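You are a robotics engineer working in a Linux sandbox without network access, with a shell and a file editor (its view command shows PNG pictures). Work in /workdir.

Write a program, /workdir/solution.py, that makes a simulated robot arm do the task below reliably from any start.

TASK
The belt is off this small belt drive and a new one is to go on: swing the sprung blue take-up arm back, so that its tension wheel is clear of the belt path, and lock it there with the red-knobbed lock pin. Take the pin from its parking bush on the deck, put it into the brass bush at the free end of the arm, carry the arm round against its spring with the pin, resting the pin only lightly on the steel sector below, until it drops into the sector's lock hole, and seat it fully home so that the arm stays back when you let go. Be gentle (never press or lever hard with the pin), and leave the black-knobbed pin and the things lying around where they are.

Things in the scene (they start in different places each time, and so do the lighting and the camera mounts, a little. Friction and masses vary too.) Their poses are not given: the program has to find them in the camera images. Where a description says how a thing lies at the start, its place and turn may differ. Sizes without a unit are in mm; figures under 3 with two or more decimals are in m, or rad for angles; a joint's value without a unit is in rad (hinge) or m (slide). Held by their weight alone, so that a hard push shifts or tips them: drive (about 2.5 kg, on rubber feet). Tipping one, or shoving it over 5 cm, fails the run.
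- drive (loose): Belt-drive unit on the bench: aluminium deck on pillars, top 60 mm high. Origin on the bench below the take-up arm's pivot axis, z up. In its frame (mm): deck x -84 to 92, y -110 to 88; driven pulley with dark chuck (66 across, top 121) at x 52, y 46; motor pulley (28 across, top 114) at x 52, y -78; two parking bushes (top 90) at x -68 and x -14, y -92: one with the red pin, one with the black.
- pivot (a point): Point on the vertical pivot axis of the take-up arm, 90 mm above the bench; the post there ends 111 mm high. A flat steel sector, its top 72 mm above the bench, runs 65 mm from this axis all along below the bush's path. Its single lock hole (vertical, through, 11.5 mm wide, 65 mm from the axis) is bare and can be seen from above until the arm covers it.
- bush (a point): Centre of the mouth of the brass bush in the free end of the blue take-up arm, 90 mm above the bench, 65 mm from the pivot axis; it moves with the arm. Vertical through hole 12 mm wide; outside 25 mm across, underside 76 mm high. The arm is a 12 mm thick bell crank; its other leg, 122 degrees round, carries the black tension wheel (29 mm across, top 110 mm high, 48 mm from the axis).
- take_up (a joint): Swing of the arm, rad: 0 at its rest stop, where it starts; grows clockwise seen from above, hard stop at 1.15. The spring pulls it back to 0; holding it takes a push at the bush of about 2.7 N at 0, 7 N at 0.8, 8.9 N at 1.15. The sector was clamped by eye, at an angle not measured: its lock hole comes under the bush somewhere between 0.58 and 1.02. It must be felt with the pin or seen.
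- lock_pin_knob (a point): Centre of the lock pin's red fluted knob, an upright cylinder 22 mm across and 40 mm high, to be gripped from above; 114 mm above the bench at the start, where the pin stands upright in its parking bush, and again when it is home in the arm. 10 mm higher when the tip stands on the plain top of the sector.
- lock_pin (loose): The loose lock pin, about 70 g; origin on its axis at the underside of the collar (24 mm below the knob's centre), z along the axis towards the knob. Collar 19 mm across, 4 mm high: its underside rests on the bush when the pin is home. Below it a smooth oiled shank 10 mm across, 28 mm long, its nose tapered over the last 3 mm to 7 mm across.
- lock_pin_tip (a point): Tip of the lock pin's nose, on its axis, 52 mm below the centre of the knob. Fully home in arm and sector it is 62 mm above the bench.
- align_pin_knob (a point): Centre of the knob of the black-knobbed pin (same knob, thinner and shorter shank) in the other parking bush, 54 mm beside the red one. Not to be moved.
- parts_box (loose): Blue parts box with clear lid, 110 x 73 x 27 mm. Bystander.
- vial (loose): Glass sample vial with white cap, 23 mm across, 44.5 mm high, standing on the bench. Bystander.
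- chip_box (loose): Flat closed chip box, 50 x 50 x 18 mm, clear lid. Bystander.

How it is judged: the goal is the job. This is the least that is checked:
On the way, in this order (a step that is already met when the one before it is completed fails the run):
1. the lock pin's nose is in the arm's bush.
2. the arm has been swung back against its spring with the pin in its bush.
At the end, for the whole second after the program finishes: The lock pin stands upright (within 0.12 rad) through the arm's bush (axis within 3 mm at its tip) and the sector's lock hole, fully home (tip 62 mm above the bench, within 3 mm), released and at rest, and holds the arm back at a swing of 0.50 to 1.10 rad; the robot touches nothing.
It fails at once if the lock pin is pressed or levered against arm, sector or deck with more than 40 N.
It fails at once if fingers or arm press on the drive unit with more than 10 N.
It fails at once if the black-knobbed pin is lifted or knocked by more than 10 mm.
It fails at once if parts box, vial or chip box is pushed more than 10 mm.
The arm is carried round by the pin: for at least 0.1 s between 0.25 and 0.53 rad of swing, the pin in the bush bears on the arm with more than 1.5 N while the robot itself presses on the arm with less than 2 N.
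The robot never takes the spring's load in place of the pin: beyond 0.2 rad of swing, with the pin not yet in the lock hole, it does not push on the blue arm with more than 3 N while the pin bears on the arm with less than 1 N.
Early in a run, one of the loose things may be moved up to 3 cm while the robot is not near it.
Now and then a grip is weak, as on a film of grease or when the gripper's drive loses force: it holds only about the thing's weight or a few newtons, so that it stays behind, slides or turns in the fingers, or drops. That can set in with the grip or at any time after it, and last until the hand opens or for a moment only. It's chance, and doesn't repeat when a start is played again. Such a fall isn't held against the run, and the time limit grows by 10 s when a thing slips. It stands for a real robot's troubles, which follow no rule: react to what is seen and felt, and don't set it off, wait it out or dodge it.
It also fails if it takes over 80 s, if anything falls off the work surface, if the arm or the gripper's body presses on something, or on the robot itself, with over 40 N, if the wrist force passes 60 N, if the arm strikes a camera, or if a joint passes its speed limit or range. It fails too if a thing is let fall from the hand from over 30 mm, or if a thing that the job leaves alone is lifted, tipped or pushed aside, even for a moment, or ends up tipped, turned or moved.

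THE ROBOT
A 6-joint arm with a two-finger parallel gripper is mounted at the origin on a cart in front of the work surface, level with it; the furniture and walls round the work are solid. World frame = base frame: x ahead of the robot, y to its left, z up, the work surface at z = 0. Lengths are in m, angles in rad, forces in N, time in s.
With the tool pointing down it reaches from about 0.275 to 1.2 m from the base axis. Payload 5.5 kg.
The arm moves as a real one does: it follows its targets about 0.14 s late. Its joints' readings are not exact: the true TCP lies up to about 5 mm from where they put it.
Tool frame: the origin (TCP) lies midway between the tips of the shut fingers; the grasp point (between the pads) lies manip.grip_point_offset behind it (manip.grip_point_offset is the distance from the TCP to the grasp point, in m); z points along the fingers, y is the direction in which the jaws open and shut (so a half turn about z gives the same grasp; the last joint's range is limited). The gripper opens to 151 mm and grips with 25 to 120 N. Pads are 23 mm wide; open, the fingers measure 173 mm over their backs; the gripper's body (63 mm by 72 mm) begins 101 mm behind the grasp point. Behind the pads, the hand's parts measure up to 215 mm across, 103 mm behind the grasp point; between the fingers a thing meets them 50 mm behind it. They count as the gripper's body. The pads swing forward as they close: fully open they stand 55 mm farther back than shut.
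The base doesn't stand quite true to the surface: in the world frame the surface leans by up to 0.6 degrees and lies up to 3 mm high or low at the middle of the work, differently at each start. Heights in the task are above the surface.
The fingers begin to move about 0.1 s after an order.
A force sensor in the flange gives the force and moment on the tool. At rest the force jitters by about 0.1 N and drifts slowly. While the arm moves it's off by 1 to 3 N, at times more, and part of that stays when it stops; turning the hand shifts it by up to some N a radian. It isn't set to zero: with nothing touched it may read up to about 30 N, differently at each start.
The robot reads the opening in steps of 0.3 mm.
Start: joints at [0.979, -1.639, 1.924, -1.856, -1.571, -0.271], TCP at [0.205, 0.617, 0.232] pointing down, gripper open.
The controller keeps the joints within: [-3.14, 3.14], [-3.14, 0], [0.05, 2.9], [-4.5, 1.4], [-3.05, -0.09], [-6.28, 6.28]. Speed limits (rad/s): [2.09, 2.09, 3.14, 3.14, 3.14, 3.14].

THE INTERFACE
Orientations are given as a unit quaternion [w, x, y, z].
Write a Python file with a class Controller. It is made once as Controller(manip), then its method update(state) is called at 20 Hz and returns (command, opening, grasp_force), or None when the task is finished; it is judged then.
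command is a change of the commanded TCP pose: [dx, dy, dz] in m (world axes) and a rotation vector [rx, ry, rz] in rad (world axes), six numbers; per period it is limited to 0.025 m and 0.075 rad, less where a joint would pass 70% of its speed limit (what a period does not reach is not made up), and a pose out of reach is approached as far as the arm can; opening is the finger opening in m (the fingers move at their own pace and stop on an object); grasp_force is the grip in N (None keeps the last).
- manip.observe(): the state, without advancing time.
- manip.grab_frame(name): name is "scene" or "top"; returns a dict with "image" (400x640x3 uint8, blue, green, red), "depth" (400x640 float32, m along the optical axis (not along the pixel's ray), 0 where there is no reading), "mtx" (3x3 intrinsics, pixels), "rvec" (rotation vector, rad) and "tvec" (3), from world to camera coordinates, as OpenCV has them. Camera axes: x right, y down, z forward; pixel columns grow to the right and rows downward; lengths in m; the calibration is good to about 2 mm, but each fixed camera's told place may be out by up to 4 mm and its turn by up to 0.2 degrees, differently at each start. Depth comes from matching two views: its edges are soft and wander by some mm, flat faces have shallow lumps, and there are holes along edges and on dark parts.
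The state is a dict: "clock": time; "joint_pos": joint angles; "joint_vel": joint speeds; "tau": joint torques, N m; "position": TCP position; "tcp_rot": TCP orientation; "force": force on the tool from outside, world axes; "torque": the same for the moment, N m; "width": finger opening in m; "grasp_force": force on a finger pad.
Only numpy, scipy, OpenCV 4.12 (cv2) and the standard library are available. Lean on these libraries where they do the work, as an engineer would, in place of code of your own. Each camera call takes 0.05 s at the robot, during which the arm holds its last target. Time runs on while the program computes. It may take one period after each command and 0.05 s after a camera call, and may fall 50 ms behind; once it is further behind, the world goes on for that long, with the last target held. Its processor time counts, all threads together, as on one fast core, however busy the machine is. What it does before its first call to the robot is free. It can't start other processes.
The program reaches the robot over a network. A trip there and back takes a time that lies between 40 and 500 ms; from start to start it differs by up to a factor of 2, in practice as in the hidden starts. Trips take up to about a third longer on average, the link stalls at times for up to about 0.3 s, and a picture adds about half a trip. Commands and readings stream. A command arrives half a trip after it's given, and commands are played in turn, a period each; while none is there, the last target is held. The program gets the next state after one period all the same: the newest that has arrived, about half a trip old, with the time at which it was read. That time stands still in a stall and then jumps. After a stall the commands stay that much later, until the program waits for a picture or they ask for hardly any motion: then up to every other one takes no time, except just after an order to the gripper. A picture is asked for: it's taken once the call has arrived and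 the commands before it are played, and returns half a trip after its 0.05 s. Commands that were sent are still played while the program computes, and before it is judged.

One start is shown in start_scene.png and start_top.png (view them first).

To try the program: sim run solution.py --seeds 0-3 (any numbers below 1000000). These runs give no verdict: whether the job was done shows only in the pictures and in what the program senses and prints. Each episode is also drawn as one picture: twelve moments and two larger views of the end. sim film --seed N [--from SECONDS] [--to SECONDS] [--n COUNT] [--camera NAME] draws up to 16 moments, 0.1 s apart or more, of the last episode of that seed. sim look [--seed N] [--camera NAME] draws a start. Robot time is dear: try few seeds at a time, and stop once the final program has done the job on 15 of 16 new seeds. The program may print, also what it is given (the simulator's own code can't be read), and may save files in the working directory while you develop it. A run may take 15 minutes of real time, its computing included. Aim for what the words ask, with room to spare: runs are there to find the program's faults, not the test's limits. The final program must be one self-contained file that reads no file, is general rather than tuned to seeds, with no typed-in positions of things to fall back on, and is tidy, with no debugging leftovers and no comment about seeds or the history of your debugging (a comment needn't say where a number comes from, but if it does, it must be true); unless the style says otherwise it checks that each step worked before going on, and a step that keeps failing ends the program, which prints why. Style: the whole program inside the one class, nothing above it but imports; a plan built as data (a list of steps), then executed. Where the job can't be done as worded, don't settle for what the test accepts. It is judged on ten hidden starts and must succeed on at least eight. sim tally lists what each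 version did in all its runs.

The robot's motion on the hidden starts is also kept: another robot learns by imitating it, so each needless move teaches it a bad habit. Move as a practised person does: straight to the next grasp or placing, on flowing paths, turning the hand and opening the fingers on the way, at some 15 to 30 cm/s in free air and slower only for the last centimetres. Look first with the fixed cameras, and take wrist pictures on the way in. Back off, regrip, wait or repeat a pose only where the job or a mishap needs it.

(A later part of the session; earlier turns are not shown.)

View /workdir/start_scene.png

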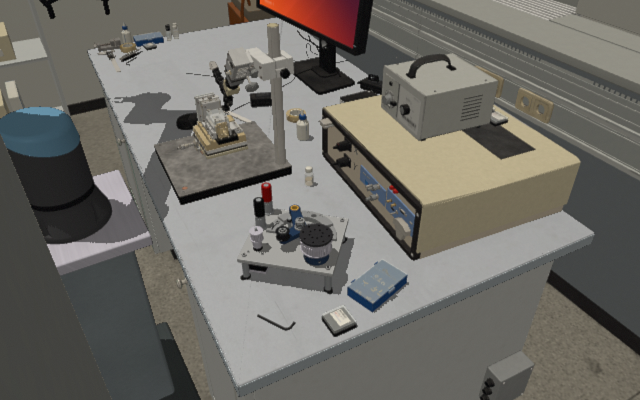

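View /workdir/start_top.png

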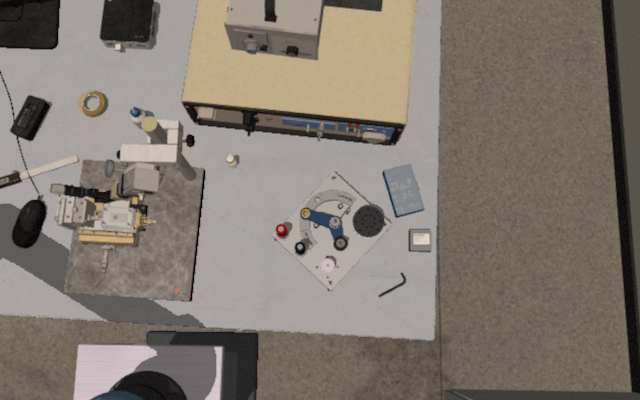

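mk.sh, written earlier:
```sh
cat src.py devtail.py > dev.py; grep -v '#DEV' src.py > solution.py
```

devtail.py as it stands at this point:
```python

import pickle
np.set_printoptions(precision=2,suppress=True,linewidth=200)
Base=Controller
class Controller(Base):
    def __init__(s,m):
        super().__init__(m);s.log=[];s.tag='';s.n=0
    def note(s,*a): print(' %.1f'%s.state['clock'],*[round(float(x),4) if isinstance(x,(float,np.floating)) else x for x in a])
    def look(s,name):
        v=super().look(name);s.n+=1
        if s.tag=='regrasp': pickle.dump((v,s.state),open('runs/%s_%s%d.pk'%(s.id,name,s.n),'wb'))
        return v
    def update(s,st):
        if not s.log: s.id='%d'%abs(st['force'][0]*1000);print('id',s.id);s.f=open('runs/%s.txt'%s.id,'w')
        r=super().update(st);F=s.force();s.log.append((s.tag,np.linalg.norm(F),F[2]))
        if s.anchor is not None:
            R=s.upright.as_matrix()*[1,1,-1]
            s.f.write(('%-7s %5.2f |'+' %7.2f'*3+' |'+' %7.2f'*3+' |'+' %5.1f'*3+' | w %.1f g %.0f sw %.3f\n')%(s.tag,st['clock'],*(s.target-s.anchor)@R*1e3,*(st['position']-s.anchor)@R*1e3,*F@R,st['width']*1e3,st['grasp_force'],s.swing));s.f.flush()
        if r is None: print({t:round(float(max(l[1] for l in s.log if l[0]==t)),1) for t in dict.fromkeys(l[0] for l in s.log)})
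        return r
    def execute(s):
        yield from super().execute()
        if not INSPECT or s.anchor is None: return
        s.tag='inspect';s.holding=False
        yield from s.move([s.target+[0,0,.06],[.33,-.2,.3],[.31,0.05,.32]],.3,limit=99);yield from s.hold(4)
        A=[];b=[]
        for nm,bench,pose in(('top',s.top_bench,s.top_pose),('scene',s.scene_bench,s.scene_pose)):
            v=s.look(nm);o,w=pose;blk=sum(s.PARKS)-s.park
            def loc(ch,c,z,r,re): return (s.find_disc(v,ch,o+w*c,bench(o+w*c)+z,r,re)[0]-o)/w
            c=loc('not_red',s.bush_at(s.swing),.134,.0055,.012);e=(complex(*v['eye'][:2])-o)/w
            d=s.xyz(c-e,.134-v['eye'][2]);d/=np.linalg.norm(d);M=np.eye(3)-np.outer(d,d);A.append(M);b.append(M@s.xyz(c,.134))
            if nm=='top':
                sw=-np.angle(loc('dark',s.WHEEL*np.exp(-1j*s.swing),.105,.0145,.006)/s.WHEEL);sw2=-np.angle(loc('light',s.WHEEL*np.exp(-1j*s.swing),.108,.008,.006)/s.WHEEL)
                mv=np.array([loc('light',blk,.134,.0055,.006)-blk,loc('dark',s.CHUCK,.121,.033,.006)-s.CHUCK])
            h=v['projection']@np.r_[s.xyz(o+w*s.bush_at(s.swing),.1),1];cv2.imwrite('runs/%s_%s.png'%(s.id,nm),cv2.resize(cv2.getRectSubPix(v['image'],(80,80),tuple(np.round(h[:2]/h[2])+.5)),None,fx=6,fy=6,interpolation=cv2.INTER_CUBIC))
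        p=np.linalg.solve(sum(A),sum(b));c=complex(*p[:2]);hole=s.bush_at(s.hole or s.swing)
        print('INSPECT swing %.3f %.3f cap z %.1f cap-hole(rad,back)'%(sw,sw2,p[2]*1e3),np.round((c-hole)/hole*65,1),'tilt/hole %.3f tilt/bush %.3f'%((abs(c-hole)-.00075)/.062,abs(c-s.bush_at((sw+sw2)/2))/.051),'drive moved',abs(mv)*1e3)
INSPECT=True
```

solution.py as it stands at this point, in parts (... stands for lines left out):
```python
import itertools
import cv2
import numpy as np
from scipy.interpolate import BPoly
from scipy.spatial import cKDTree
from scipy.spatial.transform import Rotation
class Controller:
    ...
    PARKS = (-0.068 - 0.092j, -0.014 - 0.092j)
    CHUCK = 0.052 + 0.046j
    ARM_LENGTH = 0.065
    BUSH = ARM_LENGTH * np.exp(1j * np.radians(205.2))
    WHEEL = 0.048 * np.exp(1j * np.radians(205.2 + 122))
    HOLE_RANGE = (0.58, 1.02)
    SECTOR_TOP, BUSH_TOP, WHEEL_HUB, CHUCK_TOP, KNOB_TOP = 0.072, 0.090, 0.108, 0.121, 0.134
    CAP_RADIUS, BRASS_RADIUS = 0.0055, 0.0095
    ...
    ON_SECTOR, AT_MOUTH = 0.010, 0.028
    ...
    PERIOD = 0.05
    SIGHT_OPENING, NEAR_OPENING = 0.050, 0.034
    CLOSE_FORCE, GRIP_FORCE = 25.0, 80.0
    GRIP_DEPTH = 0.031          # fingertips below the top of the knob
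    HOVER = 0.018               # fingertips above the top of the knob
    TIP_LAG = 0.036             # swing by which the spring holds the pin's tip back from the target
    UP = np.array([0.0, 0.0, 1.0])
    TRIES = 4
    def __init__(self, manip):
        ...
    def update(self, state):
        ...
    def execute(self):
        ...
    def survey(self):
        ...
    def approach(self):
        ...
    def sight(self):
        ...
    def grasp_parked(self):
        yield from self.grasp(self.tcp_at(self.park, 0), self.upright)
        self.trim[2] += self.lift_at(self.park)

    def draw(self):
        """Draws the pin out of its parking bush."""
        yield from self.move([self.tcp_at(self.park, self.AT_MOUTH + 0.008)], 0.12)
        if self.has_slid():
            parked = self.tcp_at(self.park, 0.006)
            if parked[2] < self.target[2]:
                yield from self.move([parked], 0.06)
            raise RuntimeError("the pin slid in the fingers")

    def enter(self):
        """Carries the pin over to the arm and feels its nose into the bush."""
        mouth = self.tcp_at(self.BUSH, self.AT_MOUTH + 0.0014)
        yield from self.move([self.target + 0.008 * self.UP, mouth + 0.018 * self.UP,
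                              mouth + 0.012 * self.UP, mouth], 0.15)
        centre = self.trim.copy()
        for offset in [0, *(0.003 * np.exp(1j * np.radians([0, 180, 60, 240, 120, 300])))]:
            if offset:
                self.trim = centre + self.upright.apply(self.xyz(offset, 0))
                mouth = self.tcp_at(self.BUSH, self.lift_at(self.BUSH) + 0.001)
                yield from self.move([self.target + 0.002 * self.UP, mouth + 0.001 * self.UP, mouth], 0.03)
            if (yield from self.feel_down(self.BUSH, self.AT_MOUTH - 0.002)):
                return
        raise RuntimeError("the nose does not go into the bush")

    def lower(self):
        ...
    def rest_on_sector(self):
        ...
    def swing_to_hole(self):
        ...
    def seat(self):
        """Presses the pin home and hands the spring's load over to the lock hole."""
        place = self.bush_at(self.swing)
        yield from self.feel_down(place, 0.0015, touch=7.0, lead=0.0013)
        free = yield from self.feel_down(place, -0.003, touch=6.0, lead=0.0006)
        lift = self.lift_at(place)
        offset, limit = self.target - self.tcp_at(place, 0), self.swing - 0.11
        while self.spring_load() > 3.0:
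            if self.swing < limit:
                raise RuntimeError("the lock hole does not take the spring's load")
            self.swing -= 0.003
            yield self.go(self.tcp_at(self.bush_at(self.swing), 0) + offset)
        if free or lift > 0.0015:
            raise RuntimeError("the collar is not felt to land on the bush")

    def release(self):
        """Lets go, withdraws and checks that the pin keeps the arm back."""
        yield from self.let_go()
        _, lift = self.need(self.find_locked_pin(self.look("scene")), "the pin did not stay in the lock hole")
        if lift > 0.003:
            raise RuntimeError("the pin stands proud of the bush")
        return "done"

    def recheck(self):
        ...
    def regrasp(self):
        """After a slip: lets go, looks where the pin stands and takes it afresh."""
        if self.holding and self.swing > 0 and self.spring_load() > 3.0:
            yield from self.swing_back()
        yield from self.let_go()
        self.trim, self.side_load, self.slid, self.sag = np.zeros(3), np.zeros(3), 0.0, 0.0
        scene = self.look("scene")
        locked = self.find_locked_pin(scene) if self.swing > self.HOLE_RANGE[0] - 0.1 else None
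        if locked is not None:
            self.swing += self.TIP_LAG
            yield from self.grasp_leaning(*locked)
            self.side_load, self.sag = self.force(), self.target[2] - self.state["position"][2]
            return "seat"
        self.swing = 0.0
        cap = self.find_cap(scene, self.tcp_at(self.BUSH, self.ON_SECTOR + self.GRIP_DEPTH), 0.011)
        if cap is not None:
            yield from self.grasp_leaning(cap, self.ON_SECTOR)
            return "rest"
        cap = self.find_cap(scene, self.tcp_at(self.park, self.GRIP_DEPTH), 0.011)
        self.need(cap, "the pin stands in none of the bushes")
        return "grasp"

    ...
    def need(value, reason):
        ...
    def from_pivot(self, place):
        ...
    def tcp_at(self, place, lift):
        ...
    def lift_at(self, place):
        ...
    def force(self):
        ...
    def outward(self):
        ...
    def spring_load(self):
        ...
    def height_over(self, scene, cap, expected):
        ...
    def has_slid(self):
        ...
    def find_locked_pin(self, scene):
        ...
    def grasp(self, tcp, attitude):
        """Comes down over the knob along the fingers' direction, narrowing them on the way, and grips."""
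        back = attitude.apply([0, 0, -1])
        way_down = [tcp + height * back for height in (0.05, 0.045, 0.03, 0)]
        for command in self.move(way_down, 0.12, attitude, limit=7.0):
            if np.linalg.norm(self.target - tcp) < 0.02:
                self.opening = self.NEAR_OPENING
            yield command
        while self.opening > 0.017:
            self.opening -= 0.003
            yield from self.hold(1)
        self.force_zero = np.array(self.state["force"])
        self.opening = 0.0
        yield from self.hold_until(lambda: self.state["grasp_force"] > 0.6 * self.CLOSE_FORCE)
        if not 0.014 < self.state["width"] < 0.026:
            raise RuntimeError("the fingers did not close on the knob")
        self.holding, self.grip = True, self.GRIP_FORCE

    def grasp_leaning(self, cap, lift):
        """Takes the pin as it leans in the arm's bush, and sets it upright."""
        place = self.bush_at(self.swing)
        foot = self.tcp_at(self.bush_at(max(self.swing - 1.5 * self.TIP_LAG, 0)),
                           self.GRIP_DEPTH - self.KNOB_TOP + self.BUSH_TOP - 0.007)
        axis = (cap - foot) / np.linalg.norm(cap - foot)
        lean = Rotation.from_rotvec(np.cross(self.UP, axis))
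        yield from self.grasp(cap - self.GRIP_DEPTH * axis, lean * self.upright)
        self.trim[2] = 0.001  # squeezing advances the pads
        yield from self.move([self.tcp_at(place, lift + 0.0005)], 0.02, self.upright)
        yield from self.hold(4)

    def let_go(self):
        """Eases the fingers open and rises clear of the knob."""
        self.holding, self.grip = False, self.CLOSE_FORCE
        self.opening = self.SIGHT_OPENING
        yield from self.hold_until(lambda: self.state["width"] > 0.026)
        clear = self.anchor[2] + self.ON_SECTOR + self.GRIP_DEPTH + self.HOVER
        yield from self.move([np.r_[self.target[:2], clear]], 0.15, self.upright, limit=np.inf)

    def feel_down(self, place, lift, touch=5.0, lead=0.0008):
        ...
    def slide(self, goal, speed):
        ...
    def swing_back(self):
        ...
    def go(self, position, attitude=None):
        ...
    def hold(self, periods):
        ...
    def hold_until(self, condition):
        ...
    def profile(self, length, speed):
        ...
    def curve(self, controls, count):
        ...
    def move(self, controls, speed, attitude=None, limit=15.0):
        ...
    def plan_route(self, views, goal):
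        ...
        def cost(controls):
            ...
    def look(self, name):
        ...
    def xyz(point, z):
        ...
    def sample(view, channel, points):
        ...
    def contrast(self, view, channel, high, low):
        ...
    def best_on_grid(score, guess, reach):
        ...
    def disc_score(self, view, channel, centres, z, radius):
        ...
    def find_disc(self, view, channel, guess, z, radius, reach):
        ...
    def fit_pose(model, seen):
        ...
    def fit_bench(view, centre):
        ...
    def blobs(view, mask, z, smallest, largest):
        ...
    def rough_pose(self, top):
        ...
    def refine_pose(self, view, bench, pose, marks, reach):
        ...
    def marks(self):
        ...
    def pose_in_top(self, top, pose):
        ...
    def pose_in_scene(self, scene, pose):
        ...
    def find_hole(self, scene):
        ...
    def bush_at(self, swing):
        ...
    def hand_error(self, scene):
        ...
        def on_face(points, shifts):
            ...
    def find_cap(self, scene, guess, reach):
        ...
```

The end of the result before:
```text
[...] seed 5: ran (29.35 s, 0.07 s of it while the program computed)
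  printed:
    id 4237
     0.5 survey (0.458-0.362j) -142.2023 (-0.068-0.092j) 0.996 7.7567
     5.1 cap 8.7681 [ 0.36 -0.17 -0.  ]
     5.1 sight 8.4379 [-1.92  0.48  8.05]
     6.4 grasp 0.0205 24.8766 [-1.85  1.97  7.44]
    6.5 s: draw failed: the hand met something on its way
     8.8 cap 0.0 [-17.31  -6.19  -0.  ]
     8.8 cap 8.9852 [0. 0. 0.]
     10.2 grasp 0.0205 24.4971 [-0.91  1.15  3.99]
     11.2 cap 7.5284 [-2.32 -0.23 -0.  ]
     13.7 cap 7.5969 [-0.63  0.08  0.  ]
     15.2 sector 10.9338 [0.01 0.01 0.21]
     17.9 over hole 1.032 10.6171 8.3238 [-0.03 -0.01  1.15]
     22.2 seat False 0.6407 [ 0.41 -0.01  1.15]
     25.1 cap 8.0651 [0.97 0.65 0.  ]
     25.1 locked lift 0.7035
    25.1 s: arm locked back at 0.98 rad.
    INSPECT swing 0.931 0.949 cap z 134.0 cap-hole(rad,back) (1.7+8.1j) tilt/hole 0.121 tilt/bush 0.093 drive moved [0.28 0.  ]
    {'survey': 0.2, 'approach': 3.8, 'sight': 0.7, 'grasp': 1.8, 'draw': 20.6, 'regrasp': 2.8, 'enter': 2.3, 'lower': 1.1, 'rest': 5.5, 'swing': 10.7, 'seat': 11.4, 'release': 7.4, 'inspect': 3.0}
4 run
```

```bash
cd /workdir; awk '$2>5.9 && $2<6.9' runs/4237.txt; awk '$2>5.9 && $2<7.6 && NR%2' runs/8491.txt
python3 - <<'E'
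s=open('src.py').read()
s=s.replace('''        for self.opening in np.arange(0.021, 0.030, 0.0004): #DEV
            yield from self.hold(1) #DEV
''','').replace("Eases the fingers open","Opens the fingers")
open('src.py','w').write(s)
t=open('devtail.py').read()
t=t.replace("s.holding=False\n","""s.holding=False
        nt=s.note;s.note=lambda *a:0;home=s.tcp_at(s.bush_at(s.swing),s.GRIP_DEPTH);print('back dir',s.upright.inv().apply(np.cross(s.UP,s.outward())))
        for k in range(6):
            v=s.look('scene');c=s.find_cap(v,home,.016)
            h,y=np.mgrid[-.008:-.034:27j,-.02:.02:81j];X=c+s.scene_error+s.upright.apply(np.dstack([h*0-.005,y,-h]).reshape(-1,3)).reshape(27,81,3)
            m=-s.sample(v,'not_red',X);m=np.minimum(m/np.percentile(m,70,axis=1)[:,None],.8);cy=(m*y).sum(1)/m.sum(1)
            print('  t %.1f'%s.state['clock'],s.upright.inv().apply(c-home)*1e3,'slope %.3f'%np.polyfit(h[:,0],cy,1)[0]);yield from s.hold(8*k+4)
""")
open('devtail2.py','w').write(t)
E
cat src.py devtail2.py > dev2.py; sim run dev2.py --seeds 1-2 | grep -v -e peaks -e drawn
```

```text
grasp    5.96 |  102.24  -51.33    1.07 |  102.28  -51.44    8.06 |   0.0   0.2   0.3 | w 34.0 g 0 sw 0.000
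grasp    6.01 |  102.24  -51.33    1.07 |  102.30  -51.49    5.17 |  -0.1   0.5  -0.4 | w 34.0 g 0 sw 0.000
grasp    6.07 |  102.24  -51.33    1.07 |  102.31  -51.53    2.97 |  -0.3   0.9  -0.1 | w 34.0 g 0 sw 0.000
grasp    6.12 |  102.24  -51.33    1.07 |  102.30  -51.51    1.98 |   0.2   0.4  -0.3 | w 34.0 g 0 sw 0.000
grasp    6.16 |  102.24  -51.33    1.07 |  102.29  -51.47    1.54 |   0.0   0.5   0.3 | w 32.6 g 0 sw 0.000
grasp    6.21 |  102.24  -51.33    1.07 |  102.27  -51.42    1.28 |  -0.1   0.4   0.2 | w 29.6 g 0 sw 0.000
grasp    6.26 |  102.24  -51.33    1.07 |  102.26  -51.38    1.17 |   0.0   0.0   0.0 | w 26.6 g 0 sw 0.000
grasp    6.32 |  102.24  -51.33    1.07 |  102.25  -51.36    1.11 |  -0.1  -0.4   0.1 | w 22.7 g 0 sw 0.000
draw     6.37 |  102.24  -51.33    1.13 |  102.21  -51.25    1.18 |   1.0  -2.5   7.4 | w 20.5 g 25 sw 0.000
draw     6.42 |  102.24  -51.33    1.67 |  102.18  -51.16    1.30 |   0.7  -1.4   4.2 | w 20.5 g 24 sw 0.000
draw     6.46 |  102.14  -51.07    1.42 |  102.14  -51.07    1.42 |   2.6  -7.9  18.9 | w 17.8 g 81 sw 0.000
draw     6.51 |  102.14  -51.07    1.42 |  102.01  -50.70    1.77 |   0.9  -0.9   8.8 | w 17.5 g 80 sw 0.000
draw     6.57 |  102.14  -51.07    1.42 |  102.03  -50.71    1.77 |   0.2   1.5   4.2 | w 17.5 g 81 sw 0.000
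regrasp  6.61 |  102.14  -51.07    1.42 |  102.05  -50.81    1.78 |  -0.0   0.3  -0.5 | w 19.2 g 44 sw 0.000
regrasp  6.66 |  102.14  -51.07    1.42 |  102.17  -51.14    1.51 |   0.1   0.3  -0.9 | w 20.0 g 33 sw 0.000
regrasp  6.71 |  102.14  -51.07    1.42 |  102.19  -51.18    1.41 |   0.1   0.1   0.1 | w 20.0 g 30 sw 0.000
regrasp  6.76 |  102.14  -51.07    1.42 |  102.17  -51.14    1.40 |  -0.2  -0.1   0.0 | w 20.0 g 30 sw 0.000
regrasp  6.81 |  102.14  -51.07    1.42 |  102.16  -51.12    1.40 |  -0.0   0.1  -0.6 | w 20.8 g 19 sw 0.000
regrasp  6.86 |  102.14  -51.07    1.42 |  102.16  -51.13    1.37 |  -0.1   0.1  -0.7 | w 21.4 g 10 sw 0.000
grasp    5.96 |   98.71  -57.83   -0.39 |   98.72  -57.84   -0.36 |  -0.0   1.0   0.3 | w 22.5 g 0 sw 0.000
draw     6.06 |   98.71  -57.83    0.21 |   98.63  -57.62   -0.13 |   0.7  -1.1   4.4 | w 20.5 g 24 sw 0.000
draw     6.15 |   98.71  -57.83    4.12 |   98.43  -57.20    0.32 |   1.1  -1.2   9.1 | w 17.5 g 80 sw 0.000
draw     6.25 |   98.71  -57.83   12.40 |   98.52  -57.37    0.50 |  -0.3   0.3   0.8 | w 17.5 g 81 sw 0.000
draw     6.36 |   98.71  -57.83   22.95 |   98.80  -58.01    2.58 |   0.4  -0.2  -2.3 | w 17.5 g 81 sw 0.000
draw     6.46 |   98.71  -57.83   31.23 |   98.82  -58.06    8.73 |  -0.1   0.3  -2.1 | w 17.5 g 81 sw 0.000
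draw     6.56 |   98.71  -57.83   35.14 |   98.76  -57.93   17.86 |   0.0  -0.2  -1.3 | w 17.5 g 81 sw 0.000
draw     6.66 |   98.71  -57.83   35.73 |   98.67  -57.75   26.75 |   0.7  -0.4  -1.2 | w 17.5 g 81 sw 0.000
enter    6.90 |   98.62  -57.68   36.41 |   98.68  -57.76   35.28 |  -0.0  -0.7  -1.8 | w 17.5 g 80 sw 0.000
enter    7.00 |   96.62  -54.39   38.90 |   98.71  -57.83   35.60 |  -0.2   0.0  -1.5 | w 21.1 g 11 sw 0.000
enter    7.10 |   91.45  -45.88   41.36 |   98.65  -57.76   36.07 |   0.1  -0.4  -1.6 | w 21.4 g 7 sw 0.000
enter    7.19 |   84.10  -33.79   42.99 |   97.54  -55.91   37.57 |   0.4  -0.9  -1.0 | w 16.2 g 0 sw 0.000
enter    7.30 |   84.10  -33.79   42.99 |   93.58  -49.31   40.17 |   0.6  -1.1  -0.8 | w 0.0 g 0 sw 0.000
recheck  7.32 |   84.10  -33.79   43.32 |   92.70  -47.86   40.55 |   0.4  -1.4  -0.3 | w 0.0 g 0 sw 0.000
recheck  7.49 |   84.10  -33.79   45.31 |   85.12  -35.53   42.82 |  -0.4   0.6  -0.3 | w 0.0 g 0 sw 0.000
seed 1: ran (34.18 s, 0.06 s of it while the program computed)
  printed:
    id 2759
     0.3 survey (0.494-0.282j) -111.7463 (-0.014-0.092j) 0.88 5.8932
     4.6 cap 8.1174 [0.07 0.19 0.  ]
     4.6 sight 8.5993 [-2.7   5.22 15.55]
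     5.9 grasp 0.0208 19.4519 [-1.53  2.12 10.59]
    6.0 s: draw failed: the hand met something on its way
     7.4 cap 0.0 [-16.92  -7.19  -0.  ]
     7.4 cap 7.995 [-0.78 -0.33 -0.  ]
     8.7 grasp 0.0205 24.4759 [-0.76  1.12  3.86]
     9.6 cap 5.924 [-3.46 -0.55 -0.  ]
     12.3 cap 5.2321 [-1.23 -0.37 -0.  ]
     13.7 sector 10.8709 [0.01 0.   0.24]
     16.1 over hole 0.916 10.431 7.7758 [0.01 0.02 1.11]
     19.9 seat False 0.6028 [0.46 0.22 1.11]
     22.0 cap 5.7565 [-0.82 -2.04 -0.  ]
     22.0 locked lift -0.6602
    22.0 s: arm locked back at 0.87 rad.
    back dir [ 0.41 -0.91 -0.  ]
      t 22.2 [ 1.09 -6.91 -0.  ] slope -0.089
      t 22.5 [ 1.09 -6.91 -0.  ] slope -0.090
      t 23.3 [ 1.02 -7.1  -0.  ] slope -0.091
      t 24.5 [ 1.28 -6.99 -0.  ] slope -0.089
      t 26.1 [ 1.02 -7.1  -0.  ] slope -0.090
      t 28.0 [ 1.09 -6.91 -0.  ] slope -0.089
    INSPECT swing 0.824 0.836 cap z 133.8 cap-hole(rad,back) (-0.1+7.1j) tilt/hole 0.102 tilt/bush 0.075 drive moved [0.6  0.85]
    {'survey': 0.2, 'approach': 2.8, 'sight': 0.4, 'grasp': 4.1, 'draw': 31.6, 'regrasp': 5.9, 'enter': 2.3, 'lower': 1.1, 'rest': 4.9, 'swing': 11.2, 'seat': 13.4, 'release': 5.1, 'inspect': 2.6}
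seed 2: ran (33.22 s, 0.1 s of it while the program computed)
  printed:
    id 692
     0.4 survey (0.45-0.318j) -119.5595 (-0.068-0.092j) 0.948 6.3511
     4.9 cap 8.3152 [ 0.04 -0.45 -0.  ]
     4.9 sight 8.646 [-1.62 -2.23 18.4 ]
     6.3 grasp 0.0208 19.3535 [-1.67  1.51 10.28]
     7.2 cap 7.7354 [-2.86 -0.14 -0.  ]
     10.0 cap 7.7676 [0. 0. 0.]
     11.5 sector 10.9827 [ 0.04 -0.    0.05]
     14.1 over hole 0.984 10.362 7.9252 [ 0.04 -0.01  1.03]
     18.6 seat False 0.4749 [0.51 0.03 1.03]
     20.7 cap 7.6264 [ 0.66 -2.64 -0.  ]
     20.7 locked lift 0.23
    20.7 s: arm locked back at 0.95 rad.
    back dir [ 0.6 -0.8 -0. ]
      t 20.9 [ 3.7  -6.88 -0.  ] slope -0.094
      t 21.3 [ 3.7  -6.88 -0.  ] slope -0.096
      t 22.1 [ 3.7  -6.88 -0.  ] slope -0.095
      t 23.3 [ 3.7  -6.88 -0.  ] slope -0.093
      t 24.9 [ 3.7  -6.88 -0.  ] slope -0.095
      t 26.9 [ 3.7  -6.88 -0.  ] slope -0.095
    INSPECT swing 0.899 0.904 cap z 134.8 cap-hole(rad,back) (-0.3+8.1j) tilt/hole 0.119 tilt/bush 0.100 drive moved [0.4  0.63]
    {'survey': 0.1, 'approach': 2.2, 'sight': 0.6, 'grasp': 1.9, 'draw': 10.5, 'enter': 1.8, 'lower': 0.8, 'rest': 5.0, 'swing': 10.8, 'seat': 11.1, 'release': 8.2, 'inspect': 4.6}
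2 run
```

```bash
cd /workdir; grep -e seat -e release runs/692.txt | tail -45 | head -30; python3 - <<'E'
import re
s=open('src.py').read()
def rep(a,b):
    global s
    assert s.count(a)==1,a
    s=s.replace(a,b)
rep('''        yield from self.feel_down(place, 0.0015, touch=7.0, lead=0.0013)
''','''        yield from self.feel_down(place, 0.0015, touch=7.0, lead=0.0013)
        # Pads draw back as they ease off, and a pin whose collar is lifted leans under the spring.
        self.grip = self.CLOSE_FORCE
''')
rep('''            self.swing -= 0.003
''','''            self.swing -= 0.002
            offset[2] += 1e-5 * (self.force()[2] - 9.0)
''')
rep('''        yield from self.let_go()
        _, lift''','''        self.opening = self.SIGHT_OPENING
        yield self.go(self.target - 0.0004 * self.UP)
        yield from self.let_go()
        _, lift''')
rep("while self.spring_load() > 3.0:","while self.spring_load() > 4.0:")
rep("        self.holding, self.grip = True, self.GRIP_FORCE\n","        self.holding = True\n")
rep('''        yield from self.move([self.tcp_at(self.park, self.AT_MOUTH + 0.008)], 0.12)
''','''        for command in self.move([self.tcp_at(self.park, self.AT_MOUTH + 0.008)], 0.12):
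            if self.target[2] > self.tcp_at(self.park, 0.006)[2]:
                self.grip = self.GRIP_FORCE  # squeezing advances the pads, so the collar must be clear
            yield command
''')
rep('''        self.trim[2] = 0.001  # squeezing advances the pads
        yield from self.move([self.tcp_at(place, lift + 0.0005)], 0.02, self.upright)
''','''        self.trim[2] = 0.001  # squeezing advances the pads
        yield from self.move([self.tcp_at(place, lift + 0.0005)], 0.02, self.upright)
        self.grip = self.GRIP_FORCE
''')
rep("self.trim[2] += self.lift_at(self.park)","self.trim[2] = self.SQUEEZE")
rep("self.trim[2] = 0.001  # squeezing advances the pads","self.trim[2] = self.SQUEEZE")
rep("    HOVER =","    SQUEEZE = 0.001             # advance of the pads from first touch to full grip\n    HOVER =")
rep("self.AT_MOUTH + 0.0014","self.AT_MOUTH + 0.001")
open('src.py','w').write(s)
E
sed -i 's/range(6)/range(1)/' devtail2.py; cp devtail2.py devtail.py; sh mk.sh; sim run dev.py --seeds 1-2 | grep -v -e peaks -e drawn;grep -e seat -e release runs/692.txt | tail -45 | head -34
```

```text
seat    18.12 |   50.84   41.22    2.31 |   51.57   40.61    2.31 |   6.6  -4.5   3.1 | w 17.5 g 81 sw 0.984
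seat    18.19 |   50.84   41.23    2.16 |   51.58   40.61    2.08 |   6.6  -4.0   2.9 | w 17.5 g 81 sw 0.984
seat    18.24 |   50.85   41.23    2.04 |   51.57   40.64    2.01 |   7.1  -4.5   4.4 | w 17.5 g 81 sw 0.984
seat    18.28 |   50.85   41.23    2.03 |   51.55   40.67    2.00 |   6.9  -4.8   4.7 | w 17.5 g 81 sw 0.984
seat    18.34 |   50.85   41.23    2.02 |   51.54   40.69    1.99 |   6.9  -4.7   4.5 | w 17.5 g 81 sw 0.984
seat    18.39 |   50.85   41.23    2.01 |   51.53   40.71    1.98 |   6.9  -5.0   5.0 | w 17.5 g 81 sw 0.984
seat    18.44 |   50.85   41.23    1.98 |   51.51   40.75    1.94 |   6.7  -4.9   6.1 | w 17.5 g 81 sw 0.984
seat    18.48 |   50.85   41.23    1.96 |   51.48   40.79    1.92 |   6.7  -5.1   6.3 | w 17.5 g 81 sw 0.984
seat    18.53 |   50.85   41.23    2.43 |   51.46   40.82    1.90 |   6.6  -5.2   6.5 | w 17.5 g 81 sw 0.984
seat    18.59 |   50.97   41.08    2.44 |   51.45   40.85    1.89 |   6.6  -5.2   6.8 | w 17.5 g 82 sw 0.981
seat    18.64 |   51.09   40.93    2.44 |   51.44   40.87    1.89 |   6.7  -5.3   7.0 | w 17.5 g 82 sw 0.978
seat    18.67 |   51.21   40.77    2.44 |   51.43   40.88    1.88 |   6.7  -5.2   7.1 | w 17.5 g 82 sw 0.975
seat    18.74 |   51.33   40.62    2.44 |   51.43   40.88    1.92 |   6.6  -4.8   6.0 | w 17.5 g 82 sw 0.972
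seat    18.77 |   51.45   40.47    2.44 |   51.45   40.84    1.97 |   6.7  -4.7   4.5 | w 17.5 g 81 sw 0.969
seat    18.84 |   51.57   40.31    2.44 |   51.57   40.67    2.01 |   6.7  -4.2   3.4 | w 17.5 g 81 sw 0.966
seat    18.89 |   51.69   40.16    2.44 |   51.68   40.54    2.03 |   6.3  -3.8   2.6 | w 17.5 g 81 sw 0.963
seat    18.93 |   51.81   40.01    2.44 |   51.76   40.45    2.05 |   5.9  -2.9   1.7 | w 17.5 g 81 sw 0.960
seat    18.97 |   51.93   39.85    2.44 |   51.81   40.39    2.06 |   5.9  -2.3   0.7 | w 17.5 g 81 sw 0.957
seat    18.97 |   52.05   39.70    2.44 |   51.81   40.39    2.06 |   5.9  -2.3   0.7 | w 17.5 g 81 sw 0.954
seat    18.97 |   52.16   39.54    2.44 |   51.81   40.39    2.06 |   5.9  -2.3   0.7 | w 17.5 g 81 sw 0.951
release 19.13 |   52.16   39.54    2.44 |   52.08   40.10    2.11 |   4.3   0.6  -2.5 | w 17.5 g 81 sw 0.951
release 19.18 |   52.16   39.54    2.44 |   52.13   40.05    2.13 |   4.0   1.0  -3.0 | w 17.5 g 81 sw 0.951
release 19.24 |   52.16   39.54    2.44 |   52.16   40.02    2.13 |   3.7   1.4  -3.0 | w 17.5 g 81 sw 0.951
release 19.27 |   52.16   39.54    2.44 |   52.18   40.00    2.14 |   3.5   1.7  -3.5 | w 17.5 g 81 sw 0.951
release 19.32 |   52.16   39.54    2.44 |   52.22   39.95    2.14 |   3.6   2.0  -3.8 | w 17.5 g 81 sw 0.951
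release 19.38 |   52.16   39.54    2.44 |   52.29   39.88    2.16 |   3.3   3.0  -4.9 | w 17.5 g 81 sw 0.951
release 19.42 |   52.16   39.54    2.44 |   52.35   39.81    2.17 |   2.8   3.7  -5.5 | w 17.5 g 81 sw 0.951
release 19.49 |   52.16   39.54    2.44 |   52.44   39.71    2.21 |   2.4   4.5  -6.4 | w 17.5 g 81 sw 0.951
release 19.53 |   52.16   39.54    2.44 |   52.44   39.67    2.25 |   0.1  -0.9  -0.4 | w 22.7 g 0 sw 0.951
release 19.57 |   52.16   39.54    2.51 |   52.27   39.52    2.31 |   0.1  -0.3  -0.3 | w 29.3 g 0 sw 0.951
seed 1: ran (24.25 s, 0.12 s of it while the program computed)
  printed:
    id 2759
     0.3 survey (0.494-0.282j) -111.7463 (-0.014-0.092j) 0.88 5.8932
     4.6 cap 8.1174 [0.07 0.19 0.  ]
     4.6 sight 8.5993 [-2.7   5.22 15.55]
     6.0 grasp 0.0208 19.4502 [-2.19  1.78 10.59]
     6.8 cap 5.7802 [-3.01 -0.51 -0.  ]
     9.4 cap 5.3751 [-1.67 -0.4  -0.  ]
     11.1 sector 10.1361 [-0.01  0.    1.  ]
     13.6 over hole 0.916 10.4319 8.1214 [-0.01  0.02  1.14]
     17.4 seat False 0.6064 [0.16 0.1  1.14]
     20.0 cap 6.0912 [-3.97  1.39  0.  ]
     20.0 locked lift -2.3756
    20.0 s: arm locked back at 0.86 rad.
    back dir [ 0.41 -0.91 -0.  ]
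      t 20.1 [-1.76 -3.82 -0.  ] slope -0.044
    INSPECT swing 0.833 0.840 cap z 133.6 cap-hole(rad,back) (-0.1+4j) tilt/hole 0.053 tilt/bush 0.023 drive moved [0.6  0.85]
    {'survey': 0.2, 'approach': 2.8, 'sight': 0.4, 'grasp': 1.8, 'draw': 11.0, 'enter': 2.7, 'lower': 1.7, 'rest': 4.9, 'swing': 11.8, 'seat': 12.6, 'release': 7.4, 'inspect': 2.6}
seed 2: ran (25.37 s, 0.05 s of it while the program computed)
  printed:
    id 692
     0.4 survey (0.45-0.318j) -119.5595 (-0.068-0.092j) 0.948 6.3511
     4.9 cap 8.3152 [ 0.04 -0.45 -0.  ]
     4.9 sight 8.646 [-1.62 -2.23 18.4 ]
     6.2 grasp 0.0205 24.7105 [-1.79  2.04  7.52]
     7.1 cap 7.8634 [-2.6  -0.03 -0.  ]
     9.8 cap 7.8876 [ 0.37 -0.15 -0.  ]
     11.8 sector 10.0469 [0.06 0.   1.  ]
     14.4 over hole 0.984 10.3679 8.1426 [0.05 0.01 1.05]
     19.0 seat False 0.4781 [0.56 0.05 1.05]
     21.0 cap 7.8783 [-2.49 -0.29 -0.  ]
     21.0 locked lift -1.5911
    21.0 s: arm locked back at 0.96 rad.
    back dir [ 0.61 -0.79 -0.  ]
      t 21.2 [ 0.92 -4.68 -0.  ] slope -0.033
    INSPECT swing 0.900 0.911 cap z 133.7 cap-hole(rad,back) (0.3+4.8j) tilt/hole 0.065 tilt/bush 0.041 drive moved [0.45 0.63]
    {'survey': 0.1, 'approach': 2.2, 'sight': 0.6, 'grasp': 1.5, 'draw': 8.0, 'enter': 1.8, 'lower': 1.3, 'rest': 4.6, 'swing': 11.1, 'seat': 11.5, 'release': 5.7, 'inspect': 3.2}
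2 run
seat    18.52 |   50.88   41.27    2.29 |   51.60   40.64    2.25 |   7.0  -4.8   2.7 | w 17.5 g 82 sw 0.984
seat    18.57 |   50.88   41.27    2.14 |   51.61   40.64    2.07 |   6.9  -4.9   3.4 | w 17.5 g 82 sw 0.984
seat    18.62 |   50.88   41.27    2.06 |   51.59   40.68    2.02 |   6.7  -4.9   4.4 | w 17.5 g 82 sw 0.984
seat    18.67 |   50.88   41.27    2.05 |   51.57   40.71    2.01 |   6.9  -5.0   4.5 | w 17.5 g 82 sw 0.984
seat    18.70 |   50.88   41.27    2.05 |   51.56   40.73    2.01 |   6.5  -5.1   4.7 | w 17.5 g 82 sw 0.984
seat    18.76 |   50.88   41.27    2.04 |   51.55   40.75    2.00 |   6.7  -5.4   5.0 | w 17.5 g 82 sw 0.984
seat    18.82 |   50.88   41.27    1.99 |   51.53   40.79    1.95 |   6.7  -5.2   5.8 | w 17.5 g 82 sw 0.984
seat    18.88 |   50.88   41.27    1.97 |   51.50   40.83    1.93 |   6.7  -5.4   6.3 | w 17.5 g 82 sw 0.984
seat    18.93 |   50.88   41.27    1.96 |   51.48   40.87    1.92 |   6.6  -5.3   6.5 | w 17.5 g 82 sw 0.984
seat    18.97 |   50.88   41.27    2.45 |   51.47   40.88    1.91 |   6.9  -5.4   6.7 | w 17.5 g 82 sw 0.984
seat    18.97 |   50.97   41.17    2.43 |   51.47   40.88    1.91 |   6.9  -5.4   6.7 | w 17.5 g 82 sw 0.982
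seat    18.97 |   51.05   41.07    2.41 |   51.47   40.88    1.91 |   6.9  -5.4   6.7 | w 17.5 g 82 sw 0.980
seat    18.97 |   51.13   40.97    2.38 |   51.47   40.88    1.91 |   6.9  -5.4   6.7 | w 17.5 g 82 sw 0.978
seat    19.17 |   51.21   40.86    2.37 |   51.44   40.94    1.88 |   6.5  -5.6   7.5 | w 17.5 g 82 sw 0.976
seat    19.23 |   51.29   40.76    2.36 |   51.44   40.94    1.88 |   6.7  -5.6   7.5 | w 17.5 g 82 sw 0.974
seat    19.27 |   51.37   40.66    2.33 |   51.44   40.94    1.91 |   6.3  -5.2   6.4 | w 17.5 g 82 sw 0.972
seat    19.31 |   51.45   40.56    2.29 |   51.48   40.88    1.97 |   6.5  -4.8   4.7 | w 17.5 g 82 sw 0.970
seat    19.38 |   51.53   40.45    2.23 |   51.63   40.67    2.01 |   6.7  -4.6   3.5 | w 17.5 g 82 sw 0.968
seat    19.40 |   51.61   40.35    2.18 |   51.70   40.59    2.01 |   6.4  -4.2   3.5 | w 17.5 g 82 sw 0.966
seat    19.48 |   51.69   40.25    2.11 |   51.82   40.45    2.03 |   5.8  -2.9   2.1 | w 17.5 g 81 sw 0.964
seat    19.52 |   51.77   40.15    2.04 |   51.87   40.40    2.04 |   5.6  -2.3   1.7 | w 17.5 g 81 sw 0.962
seat    19.57 |   51.85   40.04    1.96 |   51.93   40.34    2.03 |   5.3  -2.1   1.2 | w 17.5 g 81 sw 0.960
seat    19.62 |   51.93   39.94    1.88 |   51.98   40.29    2.03 |   4.8  -1.7   1.2 | w 17.5 g 81 sw 0.958
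release 19.67 |   51.93   39.94    1.48 |   52.02   40.25    2.02 |   4.6  -1.1   1.5 | w 17.5 g 81 sw 0.958
release 19.72 |   51.93   39.94    1.48 |   52.07   40.20    2.01 |   4.4  -0.6   1.6 | w 17.5 g 81 sw 0.958
release 19.77 |   51.93   39.94    1.48 |   52.12   40.16    2.00 |   4.3  -0.4   1.9 | w 17.5 g 81 sw 0.958
release 19.82 |   51.93   39.94    1.48 |   52.16   40.12    1.98 |   4.1  -0.2   2.2 | w 17.5 g 81 sw 0.958
release 19.88 |   51.93   39.94    1.48 |   52.18   40.11    1.94 |   4.2  -0.6   3.8 | w 17.5 g 82 sw 0.958
release 19.91 |   51.93   39.94    1.48 |   52.20   40.09    1.86 |   3.9   0.2  -1.9 | w 19.2 g 47 sw 0.958
release 19.98 |   51.93   39.94    1.55 |   52.08   39.85    1.51 |  -0.0   0.2  -0.1 | w 29.3 g 0 sw 0.958
release 20.02 |   51.93   39.94    2.16 |   51.98   39.90    1.51 |   0.1   0.1  -0.0 | w 35.9 g 0 sw 0.958
release 20.06 |   51.93   39.94    3.76 |   51.95   39.93    1.51 |   0.2   0.2  -0.0 | w 42.5 g 0 sw 0.958
release 20.12 |   51.93   39.94    6.65 |   51.93   39.94    1.50 |   0.2   0.3  -0.3 | w 49.9 g 0 sw 0.958
release 20.18 |   51.93   39.94   10.94 |   51.93   39.94    1.50 |   0.1   0.2  -0.3 | w 49.9 g 0 sw 0.958
```

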